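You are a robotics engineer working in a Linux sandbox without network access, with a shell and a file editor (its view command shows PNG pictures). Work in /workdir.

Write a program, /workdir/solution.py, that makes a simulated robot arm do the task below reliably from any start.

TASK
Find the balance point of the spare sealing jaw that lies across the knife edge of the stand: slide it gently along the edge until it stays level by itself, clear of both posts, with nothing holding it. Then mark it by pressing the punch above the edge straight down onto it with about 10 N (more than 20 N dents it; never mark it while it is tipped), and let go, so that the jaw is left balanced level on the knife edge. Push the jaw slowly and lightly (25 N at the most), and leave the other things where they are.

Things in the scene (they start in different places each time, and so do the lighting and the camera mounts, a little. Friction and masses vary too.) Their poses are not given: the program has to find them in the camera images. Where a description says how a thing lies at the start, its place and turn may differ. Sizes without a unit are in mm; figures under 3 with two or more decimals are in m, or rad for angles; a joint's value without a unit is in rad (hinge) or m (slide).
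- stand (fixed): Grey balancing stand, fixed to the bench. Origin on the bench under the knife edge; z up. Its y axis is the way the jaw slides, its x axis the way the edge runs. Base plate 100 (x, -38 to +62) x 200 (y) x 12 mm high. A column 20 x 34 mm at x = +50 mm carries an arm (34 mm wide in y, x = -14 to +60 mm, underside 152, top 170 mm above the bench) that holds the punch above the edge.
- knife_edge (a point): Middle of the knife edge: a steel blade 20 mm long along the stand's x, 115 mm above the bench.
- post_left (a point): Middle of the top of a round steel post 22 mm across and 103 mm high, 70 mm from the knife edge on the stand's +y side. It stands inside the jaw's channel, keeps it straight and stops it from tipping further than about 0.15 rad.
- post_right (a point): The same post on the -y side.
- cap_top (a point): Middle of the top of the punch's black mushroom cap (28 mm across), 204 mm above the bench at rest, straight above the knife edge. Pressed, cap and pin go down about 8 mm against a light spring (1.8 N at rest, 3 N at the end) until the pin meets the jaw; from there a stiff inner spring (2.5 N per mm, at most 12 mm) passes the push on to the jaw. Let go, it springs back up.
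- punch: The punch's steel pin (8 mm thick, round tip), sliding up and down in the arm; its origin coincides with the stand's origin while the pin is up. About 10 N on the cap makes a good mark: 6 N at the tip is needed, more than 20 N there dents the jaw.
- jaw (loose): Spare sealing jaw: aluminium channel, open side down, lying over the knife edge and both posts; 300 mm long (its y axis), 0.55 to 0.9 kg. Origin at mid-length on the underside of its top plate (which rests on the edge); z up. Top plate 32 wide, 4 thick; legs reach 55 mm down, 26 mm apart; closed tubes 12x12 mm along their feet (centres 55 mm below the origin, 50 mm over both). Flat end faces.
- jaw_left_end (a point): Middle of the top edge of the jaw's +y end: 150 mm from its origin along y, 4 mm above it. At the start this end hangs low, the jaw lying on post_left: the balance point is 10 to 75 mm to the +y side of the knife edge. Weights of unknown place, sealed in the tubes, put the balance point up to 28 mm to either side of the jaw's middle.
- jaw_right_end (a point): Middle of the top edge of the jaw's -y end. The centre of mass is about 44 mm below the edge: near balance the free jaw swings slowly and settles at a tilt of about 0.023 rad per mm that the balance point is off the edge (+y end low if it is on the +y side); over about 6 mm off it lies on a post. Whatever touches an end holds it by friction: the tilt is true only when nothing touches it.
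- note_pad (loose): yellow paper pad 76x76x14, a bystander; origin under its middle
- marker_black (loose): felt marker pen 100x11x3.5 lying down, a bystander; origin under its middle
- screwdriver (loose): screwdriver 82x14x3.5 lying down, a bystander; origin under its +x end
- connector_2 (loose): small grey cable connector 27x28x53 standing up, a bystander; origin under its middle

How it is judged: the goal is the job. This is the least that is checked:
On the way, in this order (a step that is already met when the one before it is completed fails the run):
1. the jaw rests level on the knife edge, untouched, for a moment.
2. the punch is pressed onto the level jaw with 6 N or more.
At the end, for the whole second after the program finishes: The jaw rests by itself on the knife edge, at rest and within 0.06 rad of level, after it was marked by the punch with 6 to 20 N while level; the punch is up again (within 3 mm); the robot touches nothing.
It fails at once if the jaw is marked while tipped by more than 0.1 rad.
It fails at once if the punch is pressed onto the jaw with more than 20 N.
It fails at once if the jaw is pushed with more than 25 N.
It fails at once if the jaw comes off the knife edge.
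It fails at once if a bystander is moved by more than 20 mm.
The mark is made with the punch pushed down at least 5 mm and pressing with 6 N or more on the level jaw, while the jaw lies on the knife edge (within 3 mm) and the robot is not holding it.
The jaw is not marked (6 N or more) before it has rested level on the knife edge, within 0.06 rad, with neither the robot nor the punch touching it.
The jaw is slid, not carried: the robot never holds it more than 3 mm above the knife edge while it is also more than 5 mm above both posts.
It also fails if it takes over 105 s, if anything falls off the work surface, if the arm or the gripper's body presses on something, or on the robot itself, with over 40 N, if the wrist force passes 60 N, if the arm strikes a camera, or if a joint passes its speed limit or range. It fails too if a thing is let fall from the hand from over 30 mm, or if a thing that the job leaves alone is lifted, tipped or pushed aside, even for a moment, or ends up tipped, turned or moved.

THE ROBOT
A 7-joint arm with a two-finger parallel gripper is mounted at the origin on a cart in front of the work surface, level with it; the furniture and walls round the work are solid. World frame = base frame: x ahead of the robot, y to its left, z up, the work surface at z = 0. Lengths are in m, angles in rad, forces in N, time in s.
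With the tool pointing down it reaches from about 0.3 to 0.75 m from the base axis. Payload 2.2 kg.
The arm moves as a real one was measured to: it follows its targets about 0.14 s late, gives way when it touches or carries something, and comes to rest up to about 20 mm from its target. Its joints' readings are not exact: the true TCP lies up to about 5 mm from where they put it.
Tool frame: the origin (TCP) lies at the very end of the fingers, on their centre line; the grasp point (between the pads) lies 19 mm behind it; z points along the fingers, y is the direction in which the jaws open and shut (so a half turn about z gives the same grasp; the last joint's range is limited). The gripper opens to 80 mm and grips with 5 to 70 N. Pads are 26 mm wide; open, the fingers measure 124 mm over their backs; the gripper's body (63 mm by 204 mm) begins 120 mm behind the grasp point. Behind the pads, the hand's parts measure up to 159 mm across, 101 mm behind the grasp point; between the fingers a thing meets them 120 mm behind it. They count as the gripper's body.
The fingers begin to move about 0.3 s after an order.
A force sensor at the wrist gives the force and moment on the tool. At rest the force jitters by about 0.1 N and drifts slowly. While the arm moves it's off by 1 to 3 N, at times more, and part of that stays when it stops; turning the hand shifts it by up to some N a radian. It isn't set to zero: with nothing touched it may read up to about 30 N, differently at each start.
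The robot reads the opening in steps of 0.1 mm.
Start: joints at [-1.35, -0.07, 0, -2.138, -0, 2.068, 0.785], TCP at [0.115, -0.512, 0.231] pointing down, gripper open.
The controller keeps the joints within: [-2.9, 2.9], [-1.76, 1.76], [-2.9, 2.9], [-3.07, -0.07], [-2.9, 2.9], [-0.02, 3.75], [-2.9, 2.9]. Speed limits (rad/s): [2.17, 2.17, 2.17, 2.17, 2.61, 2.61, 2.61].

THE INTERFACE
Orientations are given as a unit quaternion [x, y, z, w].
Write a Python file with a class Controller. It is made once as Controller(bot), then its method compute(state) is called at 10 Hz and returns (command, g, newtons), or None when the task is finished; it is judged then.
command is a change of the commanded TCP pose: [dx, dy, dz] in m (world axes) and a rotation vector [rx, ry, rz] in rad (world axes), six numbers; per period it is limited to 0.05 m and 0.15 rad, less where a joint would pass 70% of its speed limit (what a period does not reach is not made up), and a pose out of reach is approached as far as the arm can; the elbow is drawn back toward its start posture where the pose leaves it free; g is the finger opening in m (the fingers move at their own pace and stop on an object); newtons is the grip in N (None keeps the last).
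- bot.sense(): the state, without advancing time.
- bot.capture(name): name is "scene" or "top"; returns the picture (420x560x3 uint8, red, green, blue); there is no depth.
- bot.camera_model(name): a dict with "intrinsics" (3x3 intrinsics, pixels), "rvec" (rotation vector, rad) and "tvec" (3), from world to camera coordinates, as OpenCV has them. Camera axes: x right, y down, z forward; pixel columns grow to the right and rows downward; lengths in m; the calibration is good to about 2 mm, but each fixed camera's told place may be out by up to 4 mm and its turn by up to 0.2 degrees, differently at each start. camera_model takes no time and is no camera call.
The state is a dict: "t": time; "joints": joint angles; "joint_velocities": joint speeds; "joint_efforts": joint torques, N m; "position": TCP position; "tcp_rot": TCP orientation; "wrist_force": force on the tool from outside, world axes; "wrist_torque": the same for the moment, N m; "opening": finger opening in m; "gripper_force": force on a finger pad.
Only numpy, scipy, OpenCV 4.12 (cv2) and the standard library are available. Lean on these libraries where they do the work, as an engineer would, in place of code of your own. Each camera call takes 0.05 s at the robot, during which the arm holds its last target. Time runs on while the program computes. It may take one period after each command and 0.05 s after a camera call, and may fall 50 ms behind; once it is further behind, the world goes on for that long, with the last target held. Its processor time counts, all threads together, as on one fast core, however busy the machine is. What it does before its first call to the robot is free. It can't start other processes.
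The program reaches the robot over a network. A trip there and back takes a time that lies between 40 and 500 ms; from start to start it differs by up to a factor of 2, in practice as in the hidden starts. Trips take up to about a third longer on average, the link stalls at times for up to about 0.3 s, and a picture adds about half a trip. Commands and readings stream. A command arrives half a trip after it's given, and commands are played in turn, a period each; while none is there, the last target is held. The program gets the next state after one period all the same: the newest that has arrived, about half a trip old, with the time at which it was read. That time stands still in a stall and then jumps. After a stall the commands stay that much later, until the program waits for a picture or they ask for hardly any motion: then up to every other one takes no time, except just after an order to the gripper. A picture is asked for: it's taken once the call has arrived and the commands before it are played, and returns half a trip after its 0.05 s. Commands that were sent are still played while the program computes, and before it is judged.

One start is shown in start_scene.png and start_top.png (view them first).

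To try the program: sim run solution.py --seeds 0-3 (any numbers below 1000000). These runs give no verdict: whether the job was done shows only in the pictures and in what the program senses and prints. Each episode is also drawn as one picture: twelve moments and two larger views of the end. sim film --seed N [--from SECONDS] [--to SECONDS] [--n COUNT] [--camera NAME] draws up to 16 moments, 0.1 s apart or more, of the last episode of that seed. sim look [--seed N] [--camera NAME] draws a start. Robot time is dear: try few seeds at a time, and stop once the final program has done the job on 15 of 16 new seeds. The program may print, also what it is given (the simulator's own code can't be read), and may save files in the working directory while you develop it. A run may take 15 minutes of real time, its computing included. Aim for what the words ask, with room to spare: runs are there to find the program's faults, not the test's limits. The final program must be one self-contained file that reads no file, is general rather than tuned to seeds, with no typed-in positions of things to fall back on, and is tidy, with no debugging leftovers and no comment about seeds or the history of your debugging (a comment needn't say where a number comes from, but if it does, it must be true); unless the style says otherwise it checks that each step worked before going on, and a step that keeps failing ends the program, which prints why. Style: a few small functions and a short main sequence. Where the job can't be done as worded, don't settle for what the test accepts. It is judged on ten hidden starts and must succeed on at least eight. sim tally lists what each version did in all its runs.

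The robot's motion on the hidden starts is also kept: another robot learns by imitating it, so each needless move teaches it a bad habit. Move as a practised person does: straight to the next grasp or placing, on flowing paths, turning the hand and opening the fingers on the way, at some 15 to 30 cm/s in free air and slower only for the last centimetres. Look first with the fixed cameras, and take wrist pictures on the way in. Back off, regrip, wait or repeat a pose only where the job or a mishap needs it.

View /workdir/start_scene.png

View /workdir/start_top.png

```bash
cd /workdir; ls -la; sim --help; sim run --help; sim look --help; sim film --help; nproc; python3 -c "import matplotlib, PIL"
```

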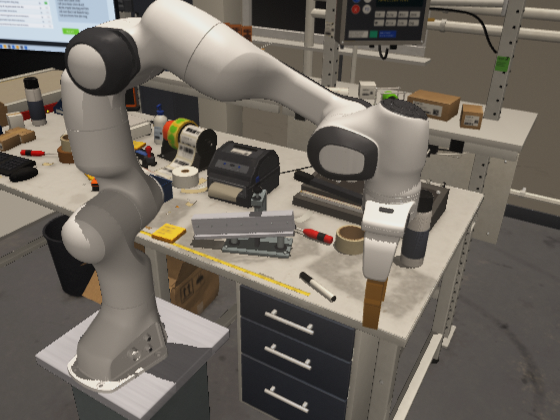

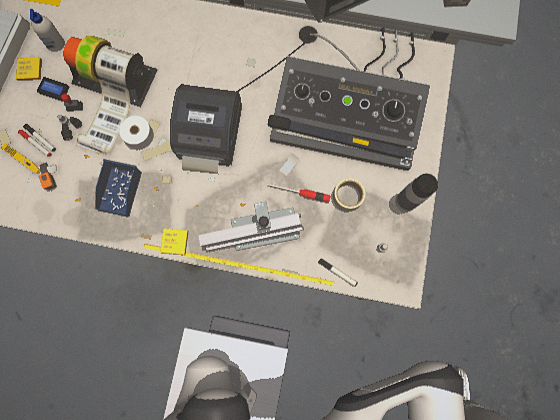

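```text
total 736
drwxr-xr-x  3 agent agent   4096 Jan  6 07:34 .
drwxr-xr-x 23 root  root    4096 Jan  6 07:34 ..
drwxr-xr-x  2 agent agent   4096 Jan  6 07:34 pics
-rw-r--r--  1 agent agent 324266 Jan  1  1970 start_scene.png
-rw-r--r--  1 agent agent 412756 Jan  1  1970 start_top.png
usage: sim [-h] {run,look,film,tally} ...

positional arguments:
  {run,look,film,tally}

options:
  -h, --help            show this help message and exit
usage: sim run [-h] [--seeds SEEDS] [--film] program

positional arguments:
  program

options:
  -h, --help     show this help message and exit
  --seeds SEEDS
  --film
usage: sim look [-h] [--seed SEED] [--camera CAMERA]

options:
  -h, --help       show this help message and exit
  --seed SEED
  --camera CAMERA
usage: sim film [-h] [--seed SEED] [--from START] [--to STOP] [--n N]
                [--camera CAMERA]

options:
  -h, --help       show this help message and exit
  --seed SEED
  --from START
  --to STOP
  --n N
  --camera CAMERA
4
Traceback (most recent call last):
  File "<string>", line 1, in <module>
    import matplotlib, PIL
ModuleNotFoundError: No module named 'matplotlib'
```

```bash
cd /workdir; sim look --seed 1; sim look --seed 2 --camera top; ls pics; mkdir -p d
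cat > grab.py <<'E'
import numpy as np, cv2, pickle, time
class Controller:
    def __init__(s,bot):
        s.bot=bot
    def compute(s,st):
        d={'st':st}
        for n in('scene','top'):
            d[n]=s.bot.capture(n); d[n+'_m']=s.bot.camera_model(n)
        d['st2']=s.bot.sense()
        print(st, d['scene_m'], d['top_m'], d['st2']['t'])
        import hashlib
        pickle.dump(d,open('/workdir/d/s_%s.pkl'%hashlib.md5(d['top'].tobytes()).hexdigest()[:6],'wb'))
        return None
E
sim run grab.py --seeds 0-1; ls d pics
```

```text
picture: /workdir/pics/look_1.png
picture: /workdir/pics/look_2.png
look_1.png
look_2.png
seed 0: ran (2.12 s)
  peaks (forces smoothed over 0.04 s; joint_speed as a share of its limit): {'wrist_N': 0.07, 'joint_speed': 0.0}
  printed:
    {'t': 0.0, 'joints': array([-1.35001162e+00, -6.91606770e-02,  4.53129467e-05, -2.13813881e+00,
           -8.82903365e-08,  2.06778739e+00,  7.85021632e-01]), 'joint_velocities': array([-0.00116404, -0.00052054, -0.00114025, -0.00037725,  0.00025222,
            0.00213559,  0.00061691]), 'joint_efforts': array([-1.12877959e-02, -2.81097641e+01, -5.53158637e-02,  2.27723149e+01,
            5.55937848e-01,  2.43121016e+00, -6.54381139e-02]), 'position': array([ 0.1149604 , -0.51209512,  0.23052717]), 'tcp_rot': array([ 7.80710561e-01, -6.24892523e-01, -4.65822530e-04, -3.70779753e-04]), 'wrist_force': array([  7.36192947,  14.4474751 , -24.21851987]), 'wrist_torque': array([ 0.49840419, -0.01895516,  0.13902233]), 'gripper_force': 0.0, 'opening': 0.080444} {'intrinsics': array([[511.76904211,   0.        , 276.61095919],
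           [  0.        , 511.76904211, 204.10355511],
           [  0.        ,   0.        ,   1.        ]]), 'rvec': array([ 1.80849623, -1.0838188 ,  0.62463749]), 'tvec': array([-0.31747728,  0.31921534,  1.15592169])} {'intrinsics': array([[457.14407576,   0.        , 277.43525441],
           [  0.        , 457.14407576, 213.17075006],
           [  0.        ,   0.        ,   1.        ]]), 'rvec': array([ 2.28894756, -1.88538773,  0.20942568]), 'tvec': array([-0.15111706,  0.54261719,  1.33444451])} 0.7083
seed 1: ran (2.06 s)
  peaks (forces smoothed over 0.04 s; joint_speed as a share of its limit): {'wrist_N': 0.07, 'joint_speed': 0.0}
  printed:
    {'t': 0.0, 'joints': array([-1.34999765e+00, -6.91478822e-02,  2.58428051e-05, -2.13815270e+00,
            3.85557864e-06,  2.06782432e+00,  7.84994036e-01]), 'joint_velocities': array([-9.95499429e-04, -9.25063470e-05,  1.05867586e-03,  6.19821258e-04,
            3.96894528e-04,  1.26073407e-03,  9.47109914e-04]), 'joint_efforts': array([-1.01124089e-02, -2.81010181e+01, -5.11113448e-02,  2.27827260e+01,
            5.63728670e-01,  2.43456923e+00, -6.55750526e-02]), 'position': array([ 0.11495958, -0.51209975,  0.23051724]), 'tcp_rot': array([ 7.80716891e-01, -6.24884619e-01, -4.60317194e-04, -3.69467254e-04]), 'wrist_force': array([  2.23375585, -13.56083901,  -6.23934317]), 'wrist_torque': array([ 0.03427833, -0.02401476,  0.0545025 ]), 'gripper_force': 0.0, 'opening': 0.080444} {'intrinsics': array([[511.76904211,   0.        , 276.61095919],
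           [  0.        , 511.76904211, 204.10355511],
           [  0.        ,   0.        ,   1.        ]]), 'rvec': array([ 1.82334603, -1.05987701,  0.64248755]), 'tvec': array([-0.31879778,  0.32791233,  1.13726295])} {'intrinsics': array([[457.14407576,   0.        , 277.43525441],
           [  0.        , 457.14407576, 213.17075006],
           [  0.        ,   0.        ,   1.        ]]), 'rvec': array([ 2.08032053, -2.1283349 ,  0.16246069]), 'tvec': array([-0.05213254,  0.53141662,  1.34473048])} 0.65
2 run
d:
s_c67afb.pkl
s_ce6064.pkl

pics:
look_1.png
look_2.png
```

```bash
cd /workdir; sim run grab.py --seeds 2-11 | grep seed; ls d pics; cat > mont.py <<'E'
import pickle,glob,cv2,numpy as np,os
fs=sorted(glob.glob('d/s_*.pkl'),key=os.path.getmtime)
T=[]
for f in fs:
    d=pickle.load(open(f,'rb')); row=[]
    for n in('scene','top'):
        m=d[n+'_m']; R=cv2.Rodrigues(m['rvec'])[0]; print(f,n,(-R.T@m['tvec']).round(3),end='  ')
        p=cv2.projectPoints(np.array([[.52,0,.08]]),m['rvec'],m['tvec'],m['intrinsics'],None)[0].ravel()
        c=cv2.getRectSubPix(d[n],(240,160),(round(p[0])+.5,round(p[1])+.5))
        row.append(cv2.resize(c,None,fx=2,fy=2,interpolation=cv2.INTER_CUBIC))
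    print()
    T.append(np.hstack(row))
cv2.imwrite('m.png',np.vstack([np.hstack(T[i:i+2]) for i in range(0,12,2)])[...,::-1])
E
python3 mont.py
```

View /workdir/m.png

View /workdir/pics/look_1.png

```text
seed 2: ran (1.9 s)
seed 3: ran (2.2 s)
seed 4: ran (1.92 s)
seed 5: ran (1.97 s)
seed 6: ran (1.89 s)
seed 7: ran (2.27 s)
seed 8: ran (2.03 s)
seed 9: ran (2.23 s)
seed 10: ran (1.84 s)
seed 11: ran (1.98 s)
d:
s_0a5dfe.pkl
s_294759.pkl
s_31811b.pkl
s_4fb97a.pkl
s_644e5c.pkl
s_7a0ad7.pkl
s_7a8a4e.pkl
s_b29a6d.pkl
s_c15b60.pkl
s_c67afb.pkl
s_ce6064.pkl
s_f28904.pkl

pics:
look_1.png
look_2.png
d/s_ce6064.pkl scene [-0.588 -0.707  0.81 ]  d/s_ce6064.pkl top [ 0.265 -0.112  1.418]  
d/s_c67afb.pkl scene [-0.603 -0.725  0.806]  d/s_c67afb.pkl top [ 0.263 -0.101  1.421]  
d/s_4fb97a.pkl scene [-0.607 -0.727  0.816]  d/s_4fb97a.pkl top [ 0.25  -0.119  1.445]  
d/s_f28904.pkl scene [-0.598 -0.716  0.82 ]  d/s_f28904.pkl top [ 0.265 -0.12   1.44 ]  
d/s_31811b.pkl scene [-0.592 -0.704  0.83 ]  d/s_31811b.pkl top [ 0.267 -0.114  1.415]  
d/s_7a0ad7.pkl scene [-0.597 -0.699  0.808]  d/s_7a0ad7.pkl top [ 0.241 -0.113  1.445]  
d/s_294759.pkl scene [-0.586 -0.699  0.831]  d/s_294759.pkl top [ 0.249 -0.133  1.444]  
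d/s_644e5c.pkl scene [-0.617 -0.72   0.804]  d/s_644e5c.pkl top [ 0.267 -0.102  1.414]  
d/s_7a8a4e.pkl scene [-0.606 -0.694  0.807]  d/s_7a8a4e.pkl top [ 0.237 -0.119  1.441]  
d/s_0a5dfe.pkl scene [-0.619 -0.707  0.827]  d/s_0a5dfe.pkl top [ 0.24  -0.106  1.435]  
d/s_b29a6d.pkl scene [-0.616 -0.706  0.805]  d/s_b29a6d.pkl top [ 0.253 -0.116  1.448]  
d/s_c15b60.pkl scene [-0.616 -0.702  0.828]  d/s_c15b60.pkl top [ 0.243 -0.115  1.415]
```

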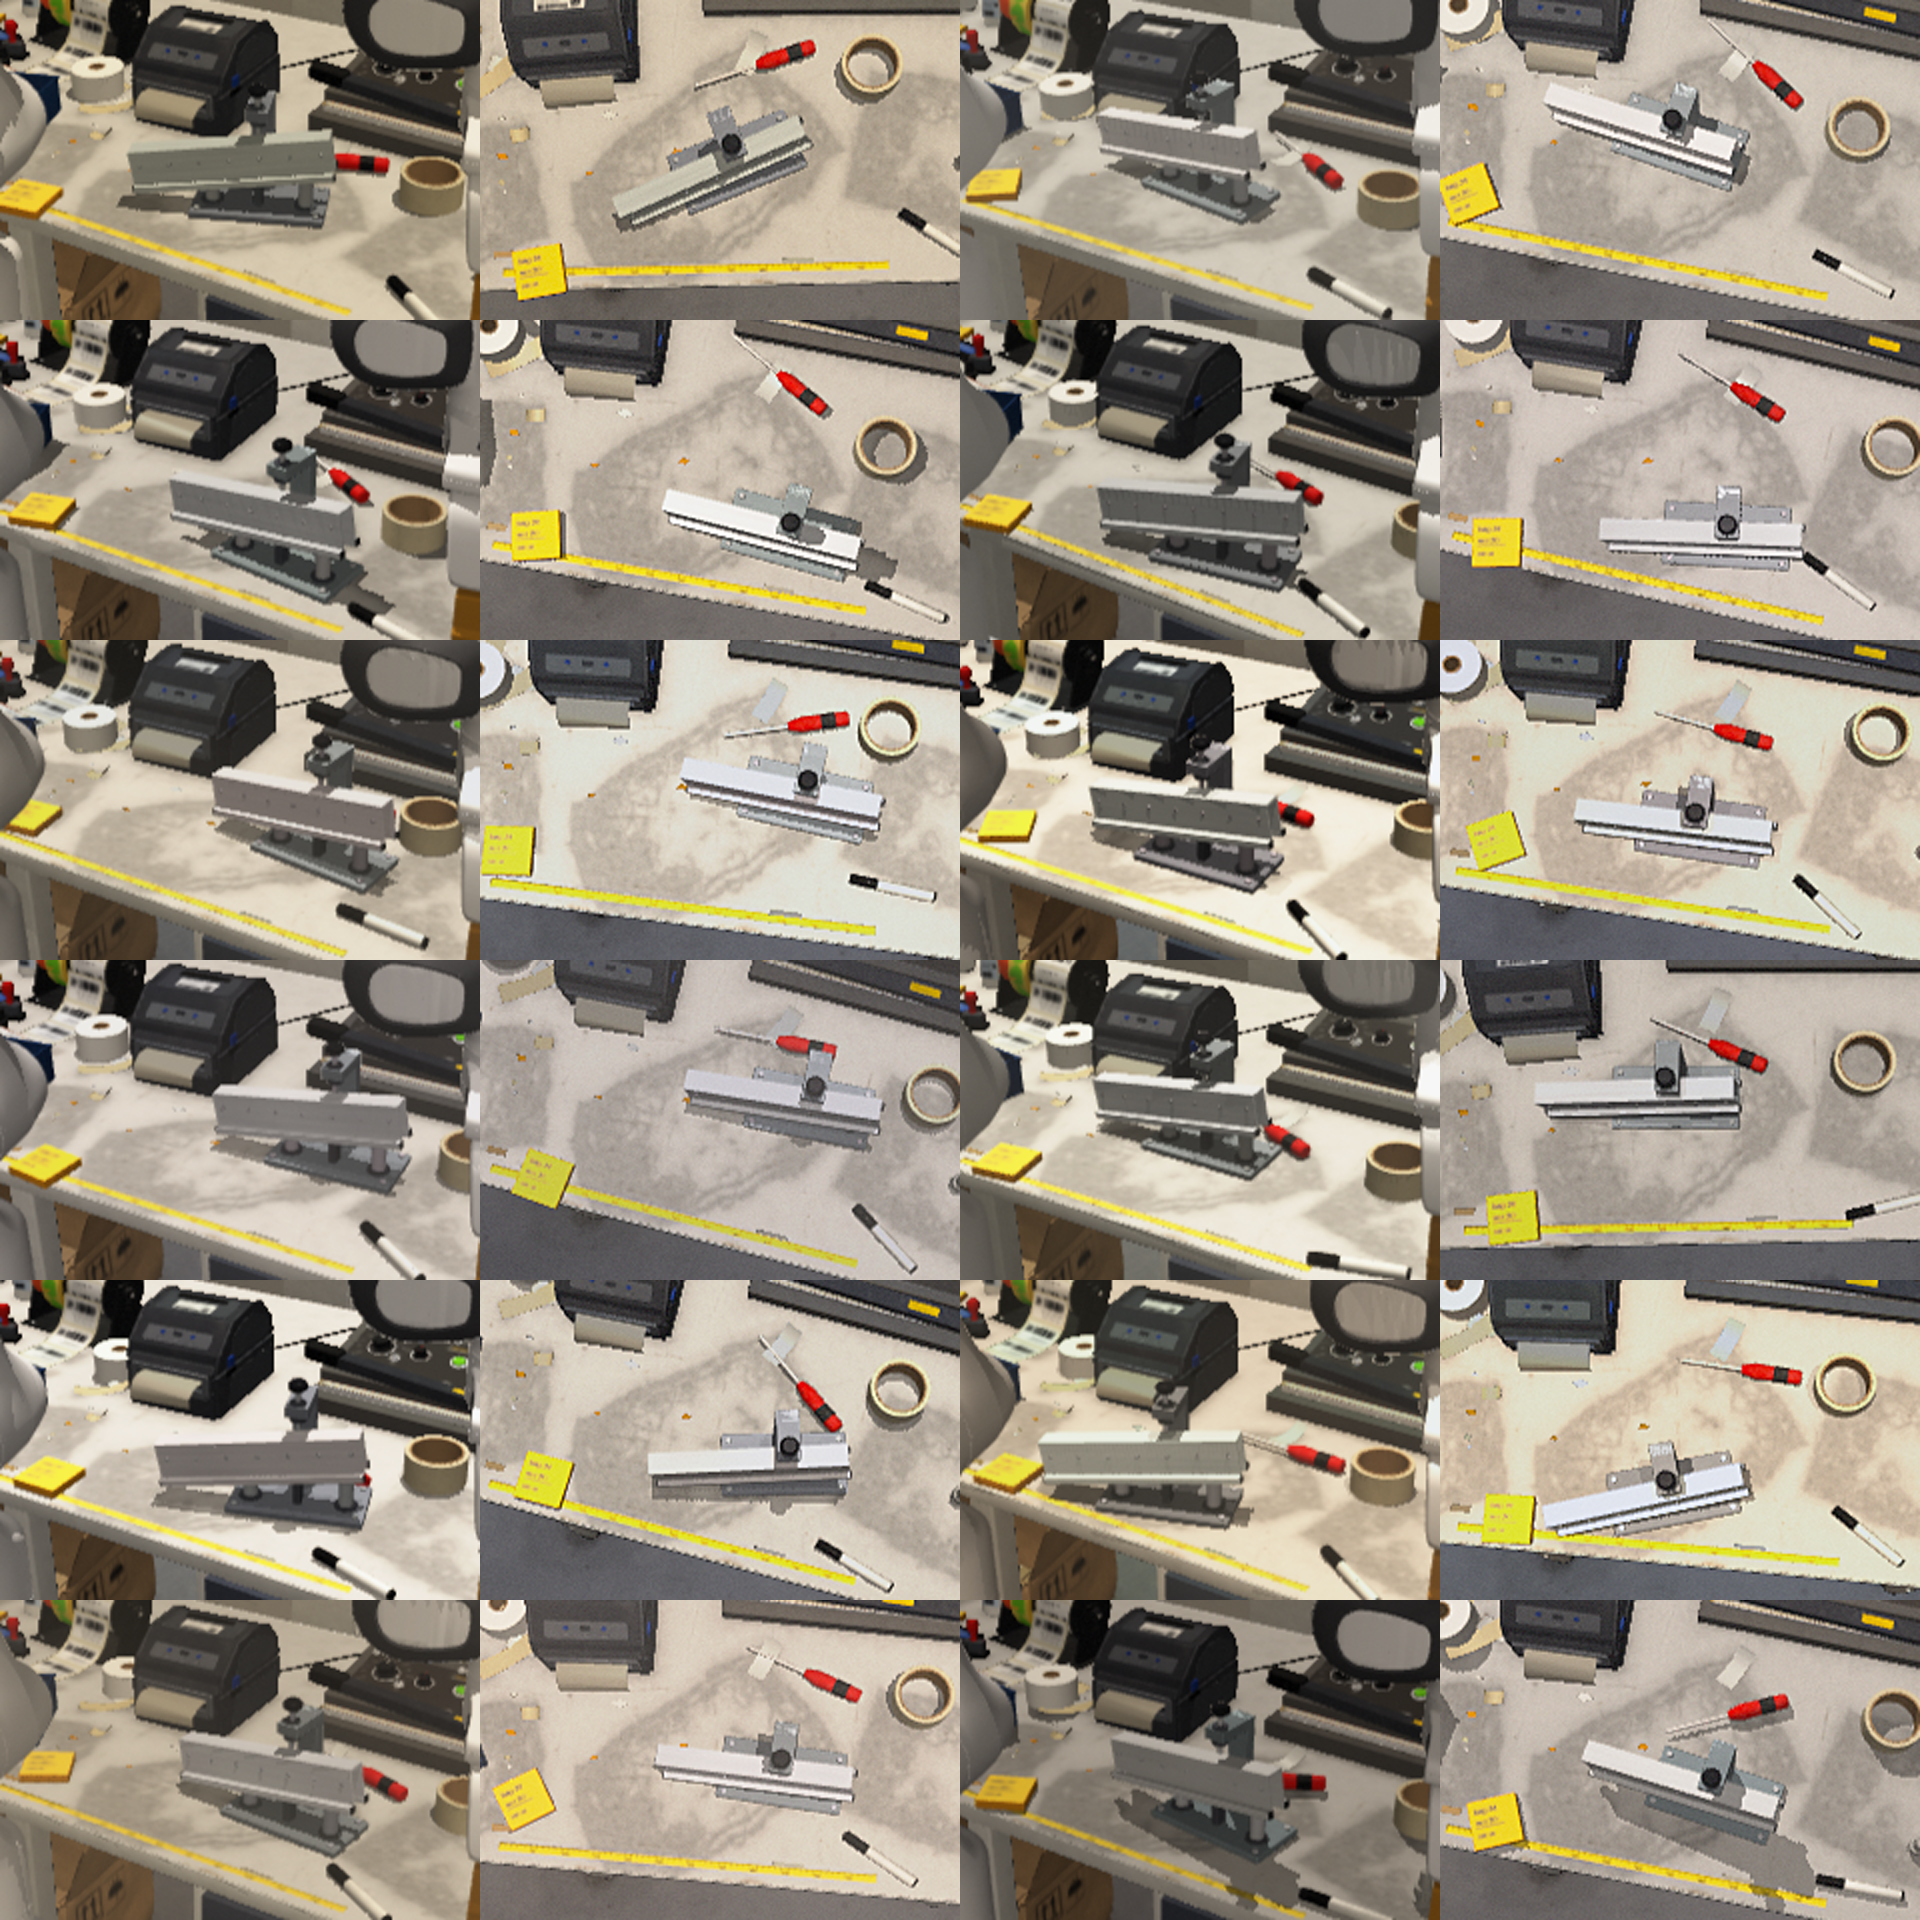

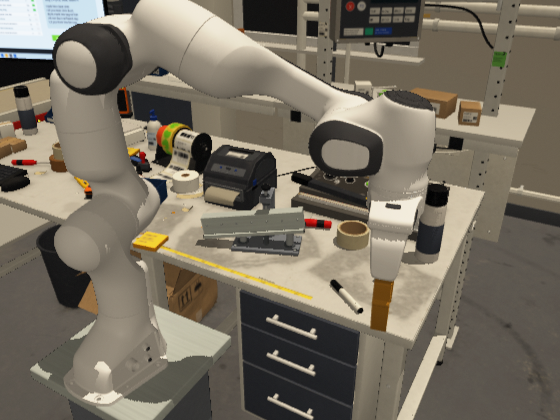

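```bash
cd /workdir; cat > z.py <<'E'
import pickle,glob,cv2,numpy as np,os
fs=sorted(glob.glob('d/s_*.pkl'),key=os.path.getmtime)
T=[]
for i,(a,b) in {0:((0,0),(0,0)),2:((10,30),(20,30)),6:((30,0),(40,0))}.items():
    d=pickle.load(open(fs[i],'rb')); row=[]
    for n,o in(('scene',a),('top',b)):
        m=d[n+'_m']
        p=cv2.projectPoints(np.array([[.52,0,.08]]),m['rvec'],m['tvec'],m['intrinsics'],None)[0].ravel()+o
        c=cv2.getRectSubPix(d[n],(130,90),(round(p[0])+.5,round(p[1])+.5))
        row.append(cv2.resize(c,None,fx=7,fy=7,interpolation=cv2.INTER_NEAREST))
    T.append(np.hstack(row))
cv2.imwrite('m.png',np.vstack(T)[...,::-1])
E
python3 z.py
```

View /workdir/m.png

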